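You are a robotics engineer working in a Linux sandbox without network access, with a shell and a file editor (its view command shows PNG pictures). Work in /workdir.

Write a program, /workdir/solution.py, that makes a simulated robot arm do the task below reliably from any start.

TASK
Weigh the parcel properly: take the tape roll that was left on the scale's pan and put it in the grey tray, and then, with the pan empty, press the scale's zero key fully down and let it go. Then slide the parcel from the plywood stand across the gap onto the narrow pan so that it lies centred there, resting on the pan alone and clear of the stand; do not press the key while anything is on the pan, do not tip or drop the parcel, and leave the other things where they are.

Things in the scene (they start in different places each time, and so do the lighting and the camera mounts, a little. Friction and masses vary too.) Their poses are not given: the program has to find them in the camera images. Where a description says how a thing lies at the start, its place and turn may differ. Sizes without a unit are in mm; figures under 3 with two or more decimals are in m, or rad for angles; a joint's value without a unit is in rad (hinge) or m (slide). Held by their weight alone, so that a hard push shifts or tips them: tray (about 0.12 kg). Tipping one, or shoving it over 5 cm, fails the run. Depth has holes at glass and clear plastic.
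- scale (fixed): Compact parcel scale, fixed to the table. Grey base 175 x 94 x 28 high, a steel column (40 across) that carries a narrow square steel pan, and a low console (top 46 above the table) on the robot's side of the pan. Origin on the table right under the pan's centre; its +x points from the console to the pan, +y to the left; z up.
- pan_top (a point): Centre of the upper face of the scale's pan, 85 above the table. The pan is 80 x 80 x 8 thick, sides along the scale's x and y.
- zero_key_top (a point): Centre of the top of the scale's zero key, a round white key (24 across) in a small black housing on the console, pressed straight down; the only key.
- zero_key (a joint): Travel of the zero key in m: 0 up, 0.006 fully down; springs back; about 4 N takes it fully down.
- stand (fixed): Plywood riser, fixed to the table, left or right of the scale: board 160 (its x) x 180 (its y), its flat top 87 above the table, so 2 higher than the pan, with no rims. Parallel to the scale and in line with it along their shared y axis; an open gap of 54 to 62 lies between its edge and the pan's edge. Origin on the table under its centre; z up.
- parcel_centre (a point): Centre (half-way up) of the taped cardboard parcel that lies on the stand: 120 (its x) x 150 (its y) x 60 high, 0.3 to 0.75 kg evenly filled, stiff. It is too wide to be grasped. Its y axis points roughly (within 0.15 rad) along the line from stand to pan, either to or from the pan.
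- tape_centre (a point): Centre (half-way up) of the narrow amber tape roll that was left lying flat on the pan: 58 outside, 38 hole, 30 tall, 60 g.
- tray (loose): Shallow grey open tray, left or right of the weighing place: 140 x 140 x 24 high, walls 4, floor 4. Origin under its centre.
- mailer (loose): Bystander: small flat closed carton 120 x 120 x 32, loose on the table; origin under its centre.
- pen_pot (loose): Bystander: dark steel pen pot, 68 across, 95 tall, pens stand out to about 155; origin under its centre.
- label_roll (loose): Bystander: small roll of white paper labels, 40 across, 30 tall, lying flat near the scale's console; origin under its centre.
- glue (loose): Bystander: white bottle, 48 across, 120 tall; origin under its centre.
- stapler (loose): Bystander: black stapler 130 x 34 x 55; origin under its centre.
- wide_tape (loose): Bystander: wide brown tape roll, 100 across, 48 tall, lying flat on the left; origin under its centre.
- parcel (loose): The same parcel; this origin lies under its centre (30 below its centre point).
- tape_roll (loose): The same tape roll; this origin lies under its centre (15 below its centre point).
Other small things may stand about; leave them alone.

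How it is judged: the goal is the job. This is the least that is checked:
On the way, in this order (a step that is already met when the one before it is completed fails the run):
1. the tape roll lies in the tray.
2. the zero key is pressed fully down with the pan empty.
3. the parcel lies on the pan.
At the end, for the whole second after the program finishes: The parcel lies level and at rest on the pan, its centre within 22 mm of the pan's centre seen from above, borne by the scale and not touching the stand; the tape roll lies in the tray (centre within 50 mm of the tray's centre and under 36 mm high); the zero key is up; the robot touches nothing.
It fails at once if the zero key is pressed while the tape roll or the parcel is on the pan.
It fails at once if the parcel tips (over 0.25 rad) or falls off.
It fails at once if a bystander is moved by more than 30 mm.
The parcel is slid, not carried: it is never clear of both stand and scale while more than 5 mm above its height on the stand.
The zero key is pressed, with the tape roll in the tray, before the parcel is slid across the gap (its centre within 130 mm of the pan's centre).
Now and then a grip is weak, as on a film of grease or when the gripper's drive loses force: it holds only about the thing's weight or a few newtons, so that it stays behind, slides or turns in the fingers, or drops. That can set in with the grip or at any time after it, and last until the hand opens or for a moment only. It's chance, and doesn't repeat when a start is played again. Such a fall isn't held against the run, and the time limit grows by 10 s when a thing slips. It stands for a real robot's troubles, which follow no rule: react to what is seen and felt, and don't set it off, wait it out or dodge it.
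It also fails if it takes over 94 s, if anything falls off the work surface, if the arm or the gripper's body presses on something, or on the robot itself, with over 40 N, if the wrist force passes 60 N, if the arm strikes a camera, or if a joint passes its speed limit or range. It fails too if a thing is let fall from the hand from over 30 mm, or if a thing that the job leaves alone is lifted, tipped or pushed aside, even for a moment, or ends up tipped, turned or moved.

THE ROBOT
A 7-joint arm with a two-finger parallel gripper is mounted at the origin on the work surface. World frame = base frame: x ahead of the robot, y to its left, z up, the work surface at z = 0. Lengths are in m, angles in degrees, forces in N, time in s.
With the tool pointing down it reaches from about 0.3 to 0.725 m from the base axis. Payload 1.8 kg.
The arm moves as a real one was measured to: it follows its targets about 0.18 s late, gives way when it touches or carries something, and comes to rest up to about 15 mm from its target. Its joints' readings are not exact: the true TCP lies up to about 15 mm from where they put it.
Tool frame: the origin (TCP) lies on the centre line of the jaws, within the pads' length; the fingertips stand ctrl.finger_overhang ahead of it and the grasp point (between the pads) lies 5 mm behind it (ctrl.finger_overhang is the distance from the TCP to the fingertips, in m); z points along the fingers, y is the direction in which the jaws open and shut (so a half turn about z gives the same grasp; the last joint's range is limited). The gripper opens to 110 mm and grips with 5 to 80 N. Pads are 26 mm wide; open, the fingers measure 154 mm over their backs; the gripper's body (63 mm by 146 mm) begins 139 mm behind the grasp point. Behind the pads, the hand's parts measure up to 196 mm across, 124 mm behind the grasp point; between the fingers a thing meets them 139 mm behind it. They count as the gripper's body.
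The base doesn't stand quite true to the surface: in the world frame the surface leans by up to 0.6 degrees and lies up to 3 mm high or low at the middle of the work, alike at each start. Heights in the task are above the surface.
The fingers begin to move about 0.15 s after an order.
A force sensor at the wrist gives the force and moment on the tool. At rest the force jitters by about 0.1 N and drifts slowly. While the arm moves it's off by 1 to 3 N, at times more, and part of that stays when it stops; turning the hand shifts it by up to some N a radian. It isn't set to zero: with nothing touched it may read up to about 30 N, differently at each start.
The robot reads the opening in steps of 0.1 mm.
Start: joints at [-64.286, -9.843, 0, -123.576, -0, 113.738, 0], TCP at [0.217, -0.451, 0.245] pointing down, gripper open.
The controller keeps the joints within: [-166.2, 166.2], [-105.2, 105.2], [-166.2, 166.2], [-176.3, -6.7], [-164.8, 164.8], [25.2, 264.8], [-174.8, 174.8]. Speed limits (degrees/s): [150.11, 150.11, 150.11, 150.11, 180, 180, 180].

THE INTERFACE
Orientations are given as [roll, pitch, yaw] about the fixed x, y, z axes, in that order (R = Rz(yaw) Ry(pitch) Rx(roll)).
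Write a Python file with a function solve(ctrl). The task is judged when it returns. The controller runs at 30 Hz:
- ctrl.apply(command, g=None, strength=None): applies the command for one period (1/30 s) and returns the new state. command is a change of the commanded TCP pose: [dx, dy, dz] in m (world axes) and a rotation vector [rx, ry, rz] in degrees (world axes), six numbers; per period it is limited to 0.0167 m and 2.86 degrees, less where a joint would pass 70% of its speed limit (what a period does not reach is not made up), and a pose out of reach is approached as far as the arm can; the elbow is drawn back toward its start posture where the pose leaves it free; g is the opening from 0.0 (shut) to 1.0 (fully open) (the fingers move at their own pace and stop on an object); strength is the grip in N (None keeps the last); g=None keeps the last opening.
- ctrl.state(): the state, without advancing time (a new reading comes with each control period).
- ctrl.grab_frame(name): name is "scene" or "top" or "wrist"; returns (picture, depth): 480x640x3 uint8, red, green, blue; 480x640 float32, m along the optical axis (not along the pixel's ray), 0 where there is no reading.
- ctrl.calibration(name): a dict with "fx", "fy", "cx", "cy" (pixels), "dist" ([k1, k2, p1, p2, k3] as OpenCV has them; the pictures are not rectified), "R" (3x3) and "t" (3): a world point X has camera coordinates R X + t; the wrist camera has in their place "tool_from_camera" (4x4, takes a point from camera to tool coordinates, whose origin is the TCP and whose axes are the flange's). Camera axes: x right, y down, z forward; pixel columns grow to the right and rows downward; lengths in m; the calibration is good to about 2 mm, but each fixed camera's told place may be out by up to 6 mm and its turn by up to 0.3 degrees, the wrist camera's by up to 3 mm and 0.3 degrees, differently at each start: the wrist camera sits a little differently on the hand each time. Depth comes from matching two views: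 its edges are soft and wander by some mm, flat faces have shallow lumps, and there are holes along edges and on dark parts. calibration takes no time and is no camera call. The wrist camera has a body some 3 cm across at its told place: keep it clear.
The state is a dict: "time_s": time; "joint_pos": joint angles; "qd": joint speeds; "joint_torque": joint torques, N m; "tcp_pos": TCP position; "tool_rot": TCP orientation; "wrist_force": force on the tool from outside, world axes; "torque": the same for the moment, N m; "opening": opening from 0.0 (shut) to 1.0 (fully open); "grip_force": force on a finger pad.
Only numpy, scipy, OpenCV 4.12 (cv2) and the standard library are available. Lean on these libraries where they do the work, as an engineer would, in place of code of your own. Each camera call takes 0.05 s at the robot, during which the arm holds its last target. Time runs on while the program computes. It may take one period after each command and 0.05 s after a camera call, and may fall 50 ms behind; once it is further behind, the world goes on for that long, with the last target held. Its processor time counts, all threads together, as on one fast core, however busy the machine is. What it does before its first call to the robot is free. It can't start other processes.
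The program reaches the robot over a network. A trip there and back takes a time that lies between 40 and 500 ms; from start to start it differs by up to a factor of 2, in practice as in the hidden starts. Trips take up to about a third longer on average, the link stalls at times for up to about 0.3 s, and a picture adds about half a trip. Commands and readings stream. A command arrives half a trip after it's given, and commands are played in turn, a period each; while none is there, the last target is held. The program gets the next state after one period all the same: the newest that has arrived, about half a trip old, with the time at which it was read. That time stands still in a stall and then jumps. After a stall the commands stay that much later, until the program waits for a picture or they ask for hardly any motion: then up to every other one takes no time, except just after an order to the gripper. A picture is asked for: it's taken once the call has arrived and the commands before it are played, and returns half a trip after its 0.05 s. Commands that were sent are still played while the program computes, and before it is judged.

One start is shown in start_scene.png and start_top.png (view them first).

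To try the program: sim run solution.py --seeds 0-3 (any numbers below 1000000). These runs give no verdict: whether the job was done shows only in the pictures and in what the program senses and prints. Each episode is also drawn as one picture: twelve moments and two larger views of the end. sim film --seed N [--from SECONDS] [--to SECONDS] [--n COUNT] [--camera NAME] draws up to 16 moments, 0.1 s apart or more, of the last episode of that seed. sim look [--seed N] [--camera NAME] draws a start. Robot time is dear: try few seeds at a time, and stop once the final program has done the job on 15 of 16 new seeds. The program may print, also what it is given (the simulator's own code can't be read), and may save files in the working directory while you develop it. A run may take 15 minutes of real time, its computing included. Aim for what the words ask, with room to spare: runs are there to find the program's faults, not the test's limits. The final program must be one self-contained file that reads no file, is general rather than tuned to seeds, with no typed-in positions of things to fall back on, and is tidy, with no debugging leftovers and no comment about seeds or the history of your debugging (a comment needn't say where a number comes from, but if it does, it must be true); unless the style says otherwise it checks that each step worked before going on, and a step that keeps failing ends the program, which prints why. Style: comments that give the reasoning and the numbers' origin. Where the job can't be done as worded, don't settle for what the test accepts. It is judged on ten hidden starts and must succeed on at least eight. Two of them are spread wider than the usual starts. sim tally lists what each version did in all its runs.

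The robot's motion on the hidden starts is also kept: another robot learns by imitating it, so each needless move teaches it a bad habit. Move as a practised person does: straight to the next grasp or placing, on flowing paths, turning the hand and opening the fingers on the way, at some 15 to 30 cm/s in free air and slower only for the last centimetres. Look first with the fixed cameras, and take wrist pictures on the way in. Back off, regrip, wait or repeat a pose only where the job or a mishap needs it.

View /workdir/start_scene.png

View /workdir/start_top.png

```bash
cd /workdir; ls -la; sim --help; sim run --help; sim look --help; sim film --help; nproc; python3 -V
```

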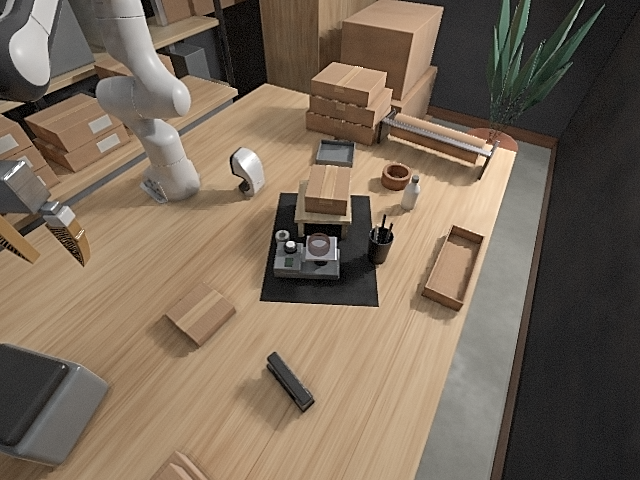

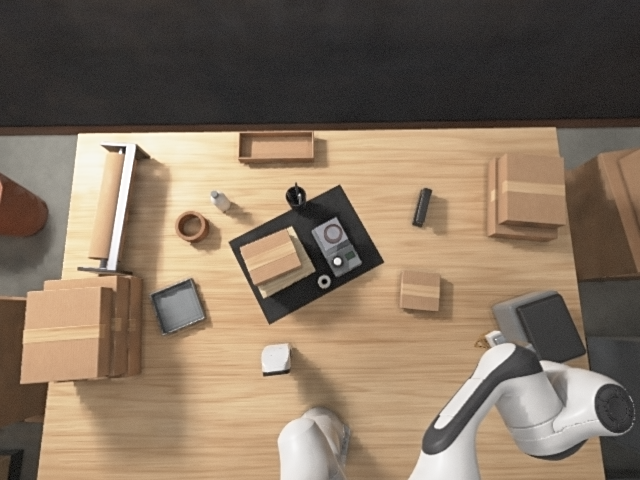

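```text
total 900
drwxr-xr-x  3 agent agent   4096 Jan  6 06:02 .
drwxr-xr-x 23 root  root    4096 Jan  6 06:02 ..
drwxr-xr-x  2 agent agent   4096 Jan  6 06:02 pics
-rw-r--r--  1 agent agent 490098 Jan  1  1970 start_scene.png
-rw-r--r--  1 agent agent 414656 Jan  1  1970 start_top.png
usage: sim [-h] {run,look,film,tally} ...

positional arguments:
  {run,look,film,tally}

options:
  -h, --help            show this help message and exit
usage: sim run [-h] [--seeds SEEDS] [--film] program

positional arguments:
  program

options:
  -h, --help     show this help message and exit
  --seeds SEEDS
  --film
usage: sim look [-h] [--seed SEED] [--camera CAMERA]

options:
  -h, --help       show this help message and exit
  --seed SEED
  --camera CAMERA
usage: sim film [-h] [--seed SEED] [--from START] [--to STOP] [--n N]
                [--camera CAMERA]

options:
  -h, --help       show this help message and exit
  --seed SEED
  --from START
  --to STOP
  --n N
  --camera CAMERA
4
Python 3.13.15
```

```bash
cd /workdir; mkdir -p data; cat > cap.py <<'E'
import numpy as np, pickle, time, os
def solve(ctrl):
    d={}
    for n in ("scene","top","wrist"):
        t=ctrl.state()['time_s']
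        d[n]=ctrl.grab_frame(n); d[n+'_cal']=ctrl.calibration(n)
        print(n,ctrl.state()['time_s']-t)
    d['state']=ctrl.state()
    k=len(os.listdir('data'))
    if k==0: print({k:v for k,v in d.items() if k.endswith('cal') or k=='state'}, ctrl.finger_overhang, dir(ctrl))
    pickle.dump(d,open('data/s%d_%d.pkl'%(k,int(d['top'][0].sum())%100000),'wb'))
E
time sim run cap.py --seeds 0-7; ls data pics
```

```text
seed 0: ran (1.77 s)
  peaks (forces smoothed over 0.04 s; joint_speed as a share of its limit): {'wrist_N': 0.08, 'joint_speed': 0.0}
  printed:
    scene 0.1167
    top 0.15830000000000002
    wrist 0.1583
seed 1: ran (1.77 s)
  peaks (forces smoothed over 0.04 s; joint_speed as a share of its limit): {'wrist_N': 0.08, 'joint_speed': 0.0}
  printed:
    scene 0.125
    top 0.1583
    wrist 0.15000000000000002
seed 2: ran (1.79 s)
  peaks (forces smoothed over 0.04 s; joint_speed as a share of its limit): {'wrist_N': 0.08, 'joint_speed': 0.0}
  printed:
    scene 0.1333
    top 0.1584
    wrist 0.16659999999999997
seed 3: ran (1.67 s)
  peaks (forces smoothed over 0.04 s; joint_speed as a share of its limit): {'wrist_N': 0.08, 'joint_speed': 0.0}
  printed:
    scene 0.1
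    top 0.125
    wrist 0.12499999999999997
    {'scene_cal': {'fx': 325.67452995808367, 'fy': 325.67452995808367, 'cx': 314.80808143369677, 'cy': 235.56052695847413, 'dist': array([-0.02239599,  0.        ,  0.        ,  0.        ,  0.        ]), 'R': array([[ 0.87281434,  0.488     , -0.00714973],
           [ 0.36806126, -0.66777664, -0.64699712],
           [-0.32050902,  0.56207682, -0.76245893]]), 't': array([-0.49523801, -0.18121983,  1.12201855])}, 'top_cal': {'fx': 378.0472718347973, 'fy': 378.0472718347973, 'cx': 322.50267753097603, 'cy': 240.33158874329118, 'dist': array([0.00777939, 0.        , 0.        , 0.        , 0.        ]), 'R': array([[ 0.02311622, -0.99972932,  0.0026322 ],
           [-0.98588484, -0.02323265, -0.16580509],
           [ 0.16582137,  0.00123774, -0.98615503]]), 't': array([-0.01469412,  0.5715044 ,  1.18448226])}, 'wrist_cal': {'fx': 363.71683102466443, 'fy': 363.71683102466443, 'cx': 323.23559998702444, 'cy': 233.46688914660254, 'dist': array([-0.04254172,  0.        ,  0.        ,  0.        ,  0.        ]), 'tool_from_camera': array([[-9.30302901e-04, -9.79893301e-01, -1.99520058e-01,
             6.60143746e-02],
           [ 9.99999488e-01, -9.91106593e-04,  2.04873064e-04,
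             1.44860599e-02],
           [-3.98499388e-04, -1.99519766e-01,  9.79893721e-01,
            -2.07060317e-01],
           [ 0.00000000e+00,  0.00000000e+00,  0.00000000e+00,
             1.00000000e+00]])}, 'state': {'time_s': 0.35, 'joint_pos': array([-6.42858913e+01, -9.91371237e+00, -1.79284026e-04, -1.23528124e+02,
           -4.32097469e-05,  1.13729818e+02,  2.42710993e-05]), 'qd': array([ 0.0050654 , -0.01214189, -0.01041078, -0.03448507, -0.00158307,
           -0.02650692, -0.01802228]), 'joint_torque': array([  0.10796964, -27.12641032,  -0.03259839,  24.8306521 ,
             0.7377634 ,   2.51818212,   0.18934418]), 'tcp_pos': array([ 0.21712535, -0.45087291,  0.24613215]), 'tool_rot': array([ 1.79999991e+02, -1.15405869e-01, -6.42860749e+01]), 'wrist_force': array([ 4.62830281, -0.00611927,  0.54095097]), 'torque': array([-0.00206571, -0.07628651,  0.04064777]), 'grip_force': 0.0, 'opening': 1.000398190045249}} 0.014 ['PlanningError', '__class__', '__delattr__', '__dict__', '__dir__', '__doc__', '__eq__', '__format__', '__ge__', '__getattribute__', '__getstate__', '__gt__', '__hash__', '__init__', '__init_subclass__', '__le__', '__lt__', '__module__', '__ne__', '__new__', '__reduce__', '__reduce_ex__', '__repr__', '__setattr__', '__sizeof__', '__str__', '__subclasshook__', '__weakref__', 'apply', 'calibration', 'finger_overhang', 'grab_frame', 'state']
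seed 4: ran (1.68 s)
  peaks (forces smoothed over 0.04 s; joint_speed as a share of its limit): {'wrist_N': 0.08, 'joint_speed': 0.0}
  printed:
    scene 0.1
    top 0.1333
    wrist 0.125
seed 5: ran (1.69 s)
  peaks (forces smoothed over 0.04 s; joint_speed as a share of its limit): {'wrist_N': 0.08, 'joint_speed': 0.0}
  printed:
    scene 0.1083
    top 0.125
    wrist 0.13340000000000002
seed 6: ran (1.77 s)
  peaks (forces smoothed over 0.04 s; joint_speed as a share of its limit): {'wrist_N': 0.08, 'joint_speed': 0.0}
  printed:
    scene 0.125
    top 0.15000000000000002
    wrist 0.1583
seed 7: ran (1.65 s)
  peaks (forces smoothed over 0.04 s; joint_speed as a share of its limit): {'wrist_N': 0.08, 'joint_speed': 0.0}
  printed:
    scene 0.1
    top 0.1167
    wrist 0.11659999999999998
8 run
data:
s0_16572.pkl
s1_80317.pkl
s2_29769.pkl
s3_89742.pkl
s4_81606.pkl
s5_98524.pkl
s6_39514.pkl
s7_75436.pkl

pics:

real	0m23.080s
user	0m0.044s
sys	0m0.030s
```

```bash
cd /workdir; cat > v.py <<'E'
import pickle,glob,cv2,numpy as np
fs=sorted(glob.glob('data/s*.pkl'))
for n in ('top','scene'):
    ims=[pickle.load(open(f,'rb'))[n][0][...,::-1] for f in fs[:8]]
    if n=='top': ims=[i[100:420,80:560] for i in ims]
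    else: ims=[i[80:400,100:580] for i in ims]
    ims.append(ims[0]*0)
    cv2.imwrite('m_%s.png'%n,np.vstack([np.hstack(ims[i:i+3]) for i in (0,3,6)]))
E
python3 v.py; sim look --seed 0 --camera wrist; ls pics; python3 -c "import matplotlib"
```

View /workdir/m_top.png

View /workdir/m_scene.png

```text
picture: /workdir/pics/look_1.png
look_1.png
Traceback (most recent call last):
  File "<string>", line 1, in <module>
    import matplotlib
ModuleNotFoundError: No module named 'matplotlib'
```

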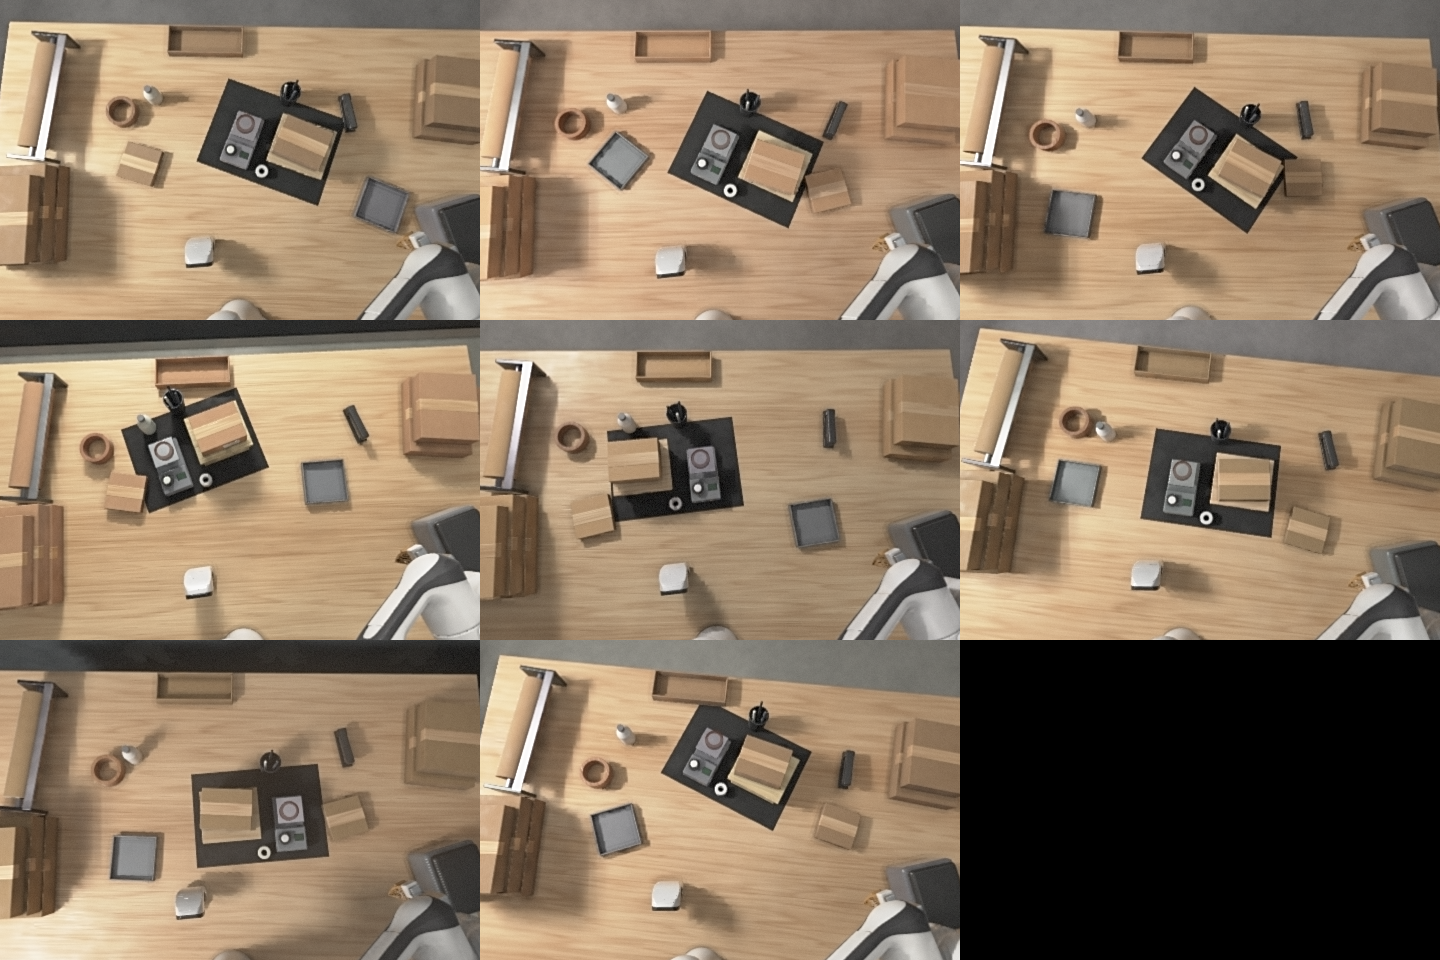

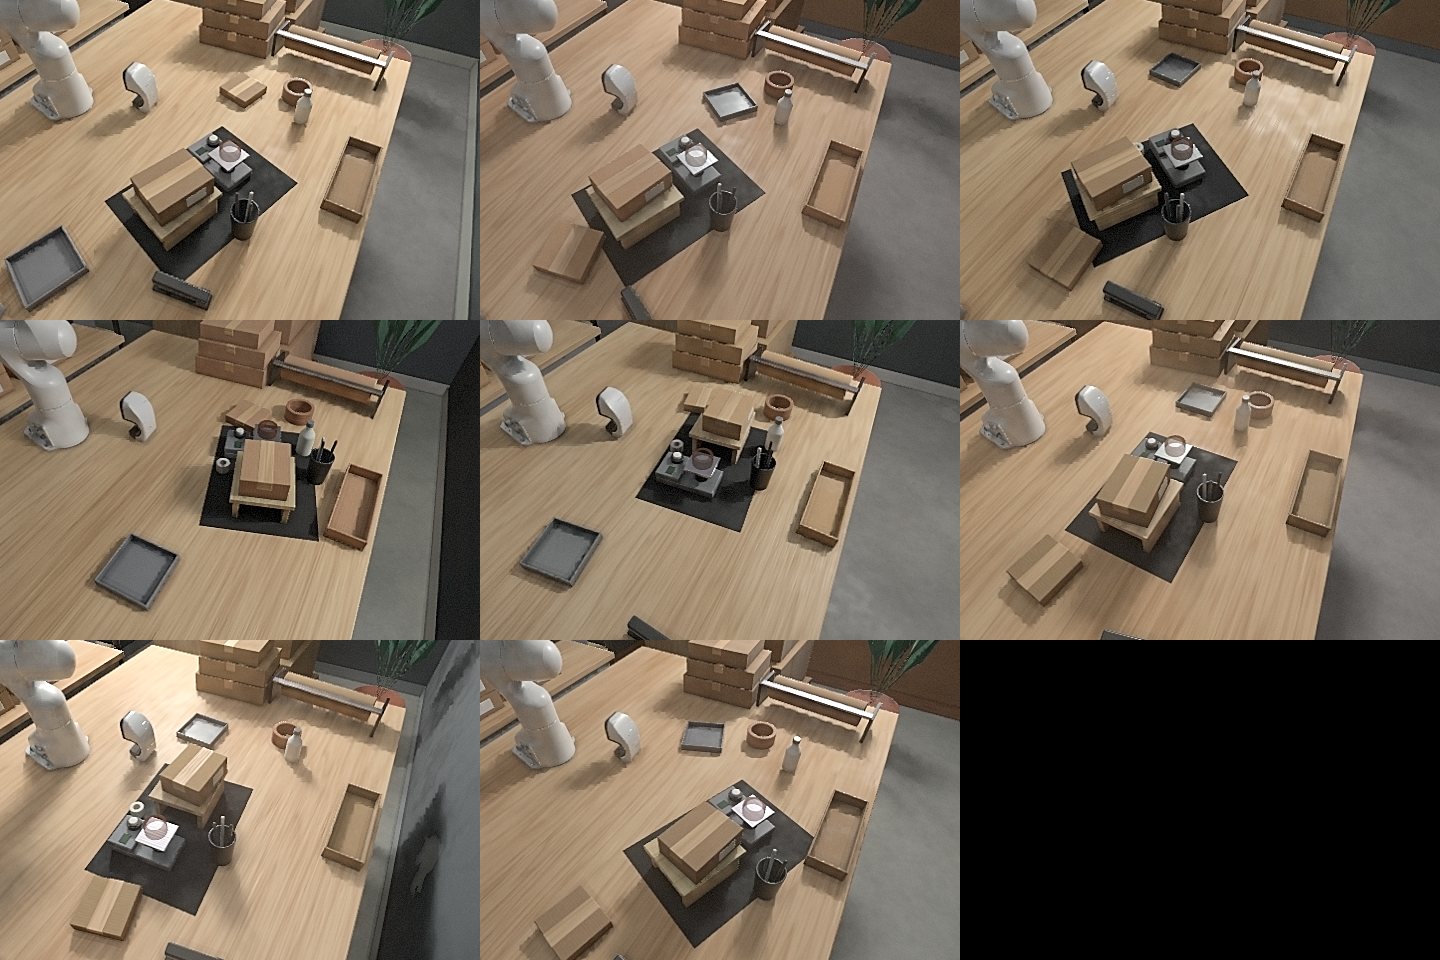

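```bash
cd /workdir; cat > lib.py <<'E'
import pickle,glob,cv2,numpy as np
def rays(c):
    u,v=np.meshgrid(np.arange(640.),np.arange(480.))
    K=np.array([[c['fx'],0,c['cx']],[0,c['fy'],c['cy']],[0,0,1]])
    p=cv2.undistortPoints(np.stack([u,v],-1).reshape(-1,1,2),K,np.array(c['dist'])).reshape(480,640,2)
    return np.dstack([p,np.ones((480,640))])
def cloud(dep,c):
    P=rays(c)*dep[...,None]
    return (P-c['t'])@c['R']
def col(z,lo,hi,valid):
    im=cv2.applyColorMap(np.clip((z-lo)/(hi-lo)*255,0,255).astype(np.uint8),cv2.COLORMAP_TURBO); im[~valid]=0; return im
E
cat > v.py <<'E'
from lib import *
fs=sorted(glob.glob('data/s*.pkl'))
rows=[]
for f in (fs[0],fs[4]):
    d=pickle.load(open(f,'rb')); r=[]
    for n in ('top','scene'):
        im,dep=d[n]; W=cloud(dep,d[n+'_cal'])
        s=(slice(150,330),slice(180,510)) if n=='top' else (slice(160,340),slice(100,430))
        rows.append(np.hstack([cv2.resize(x[s],None,fx=2.4,fy=2.4,interpolation=cv2.INTER_NEAREST) for x in (im[...,::-1],col(W[...,2],-.02,.16,dep>0))]))
cv2.imwrite('m.png',np.vstack(rows))
E
python3 v.py
```

View /workdir/m.png

View /workdir/pics/look_1.png

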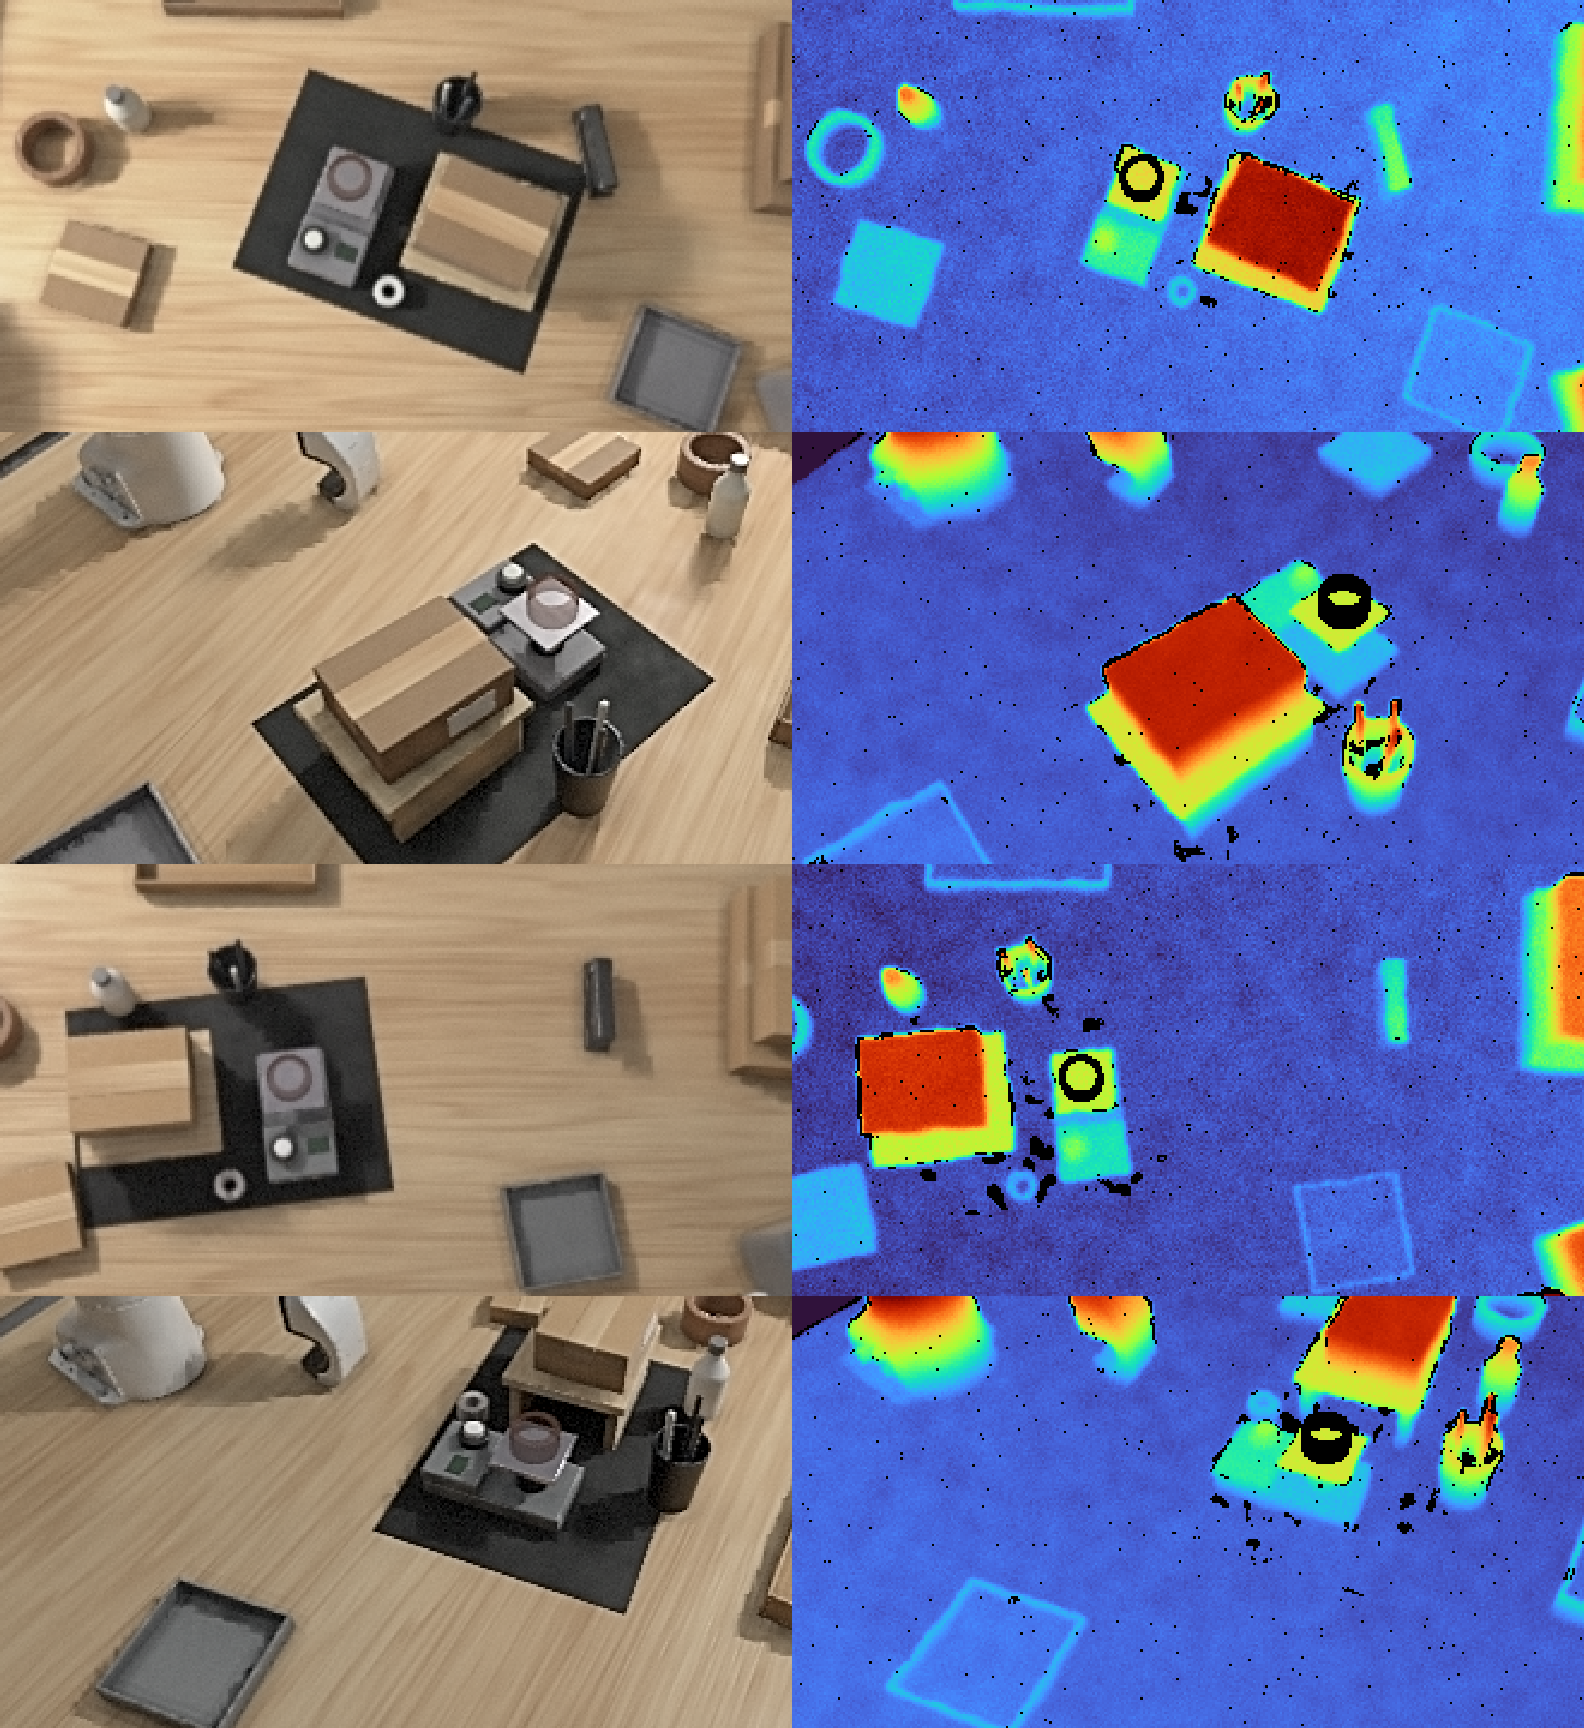

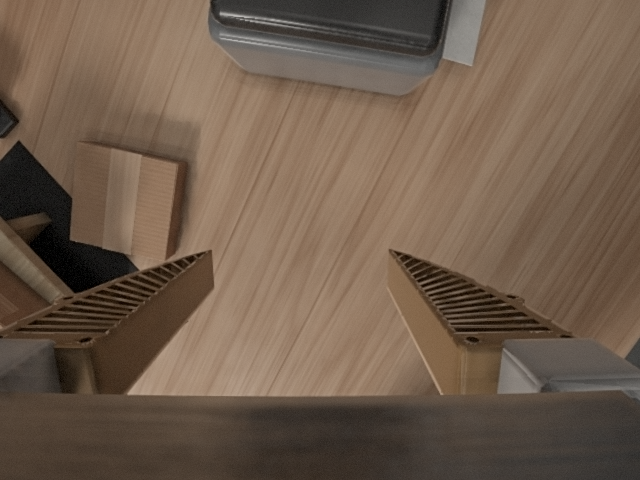

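```bash
cd /workdir; cat > v.py <<'E'
from lib import *
fs=sorted(glob.glob('data/s*.pkl'))
rows=[]
for f in fs:
    d=pickle.load(open(f,'rb')); im,dep=d['wrist']; c=d['wrist_cal']; T=c['tool_from_camera']
    P=(rays(c)*dep[...,None])@T[:3,:3].T+T[:3,3]
    print(T[:3,3].round(4),c['fx'],dep[dep>0].min(), d['scene_cal']['R'].T@-d['scene_cal']['t'], d['top_cal']['R'].T@-d['top_cal']['t'])
    if len(rows)<2:
        rows.append(np.hstack([im[...,::-1],col(dep,.05,.5,dep>0)]))
        for z in np.arange(-.1,.02,.01):
            m=(dep>0)&(abs(P[...,2]-z)<.002)&(P[...,1]>0); m[390:]=0
            if m.sum()>3: print(round(z,3),m.sum(),np.percentile(P[m][:,:2],[2,98],axis=0).T.round(4).ravel())
cv2.imwrite('m.png',np.vstack(rows))
E
python3 v.py
```

View /workdir/m.png

```text
[ 0.066   0.0145 -0.2071] 363.71683102466443 0.050000086 [ 0.8585679  -0.50999883  0.73470353] [ 0.36736473 -0.00287866  1.26288015]
-0.1 751 [-0.0067  0.0139  0.054   0.0941]
-0.09 729 [-0.0096  0.0139  0.0543  0.092 ]
-0.08 622 [-0.0111  0.0137  0.0543  0.0922]
-0.07 506 [-0.0104  0.0138  0.0542  0.094 ]
-0.06 380 [-0.0097  0.0136  0.0539  0.0968]
-0.05 296 [-0.0158  0.0137  0.0537  0.0871]
-0.04 229 [-0.0202  0.0133  0.0538  0.0964]
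-0.03 167 [-0.013   0.0133  0.0539  0.0845]
-0.02 151 [-0.0204  0.0134  0.0543  0.0749]
-0.01 103 [-0.0126  0.0134  0.0544  0.0789]
-0.0 85 [-0.0767  0.0133  0.0313  0.0789]
0.01 18 [-0.0095  0.013   0.0549  0.0858]
[ 0.066   0.0145 -0.2071] 363.71683102466443 0.05000011 [ 0.8400282  -0.50060168  0.74756654] [ 0.36042756 -0.01384737  1.23569221]
-0.1 758 [-0.0076  0.0123  0.0548  0.0937]
-0.09 800 [-0.0105  0.0124  0.055   0.0926]
-0.08 606 [-0.0116  0.0123  0.0552  0.094 ]
-0.07 498 [-0.0121  0.0123  0.055   0.0938]
-0.06 399 [-0.0167  0.0123  0.0546  0.0995]
-0.05 293 [-0.0172  0.0118  0.0545  0.0969]
-0.04 242 [-0.0173  0.0115  0.0545  0.084 ]
-0.03 168 [-0.0132  0.0119  0.0543  0.0849]
-0.02 150 [-0.034   0.0119  0.0547  0.1146]
-0.01 115 [-0.0114  0.0121  0.0549  0.0838]
-0.0 83 [-0.0122  0.0118  0.055   0.0753]
0.01 23 [-0.0206  0.0113  0.0553  0.1189]
[ 0.066   0.0145 -0.2071] 363.71683102466443 0.050000243 [ 0.85874677 -0.493191    0.73235993] [0.35328279 0.01313098 1.26404309]
[ 0.066   0.0145 -0.2071] 363.71683102466443 0.050000183 [ 0.84325156 -0.52459423  0.71096165] [ 0.34202    -0.00340332  1.25730233]
[ 0.066   0.0145 -0.2071] 363.71683102466443 0.050000045 [ 0.84647545 -0.51363513  0.73506625] [0.35379562 0.00775079 1.24696784]
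[ 0.066   0.0145 -0.2071] 363.71683102466443 0.050000034 [ 0.83237702 -0.51638501  0.70981889] [ 0.34112535 -0.01240951  1.24013933]
[ 0.066   0.0145 -0.2071] 363.71683102466443 0.05000005 [ 0.8419753  -0.5081915   0.74064421] [ 0.38066845 -0.01817908  1.24955043]
[ 0.066   0.0145 -0.2071] 363.71683102466443 0.050000194 [ 0.85523672 -0.48500798  0.73455994] [ 0.34456747 -0.01572078  1.25848212]
```

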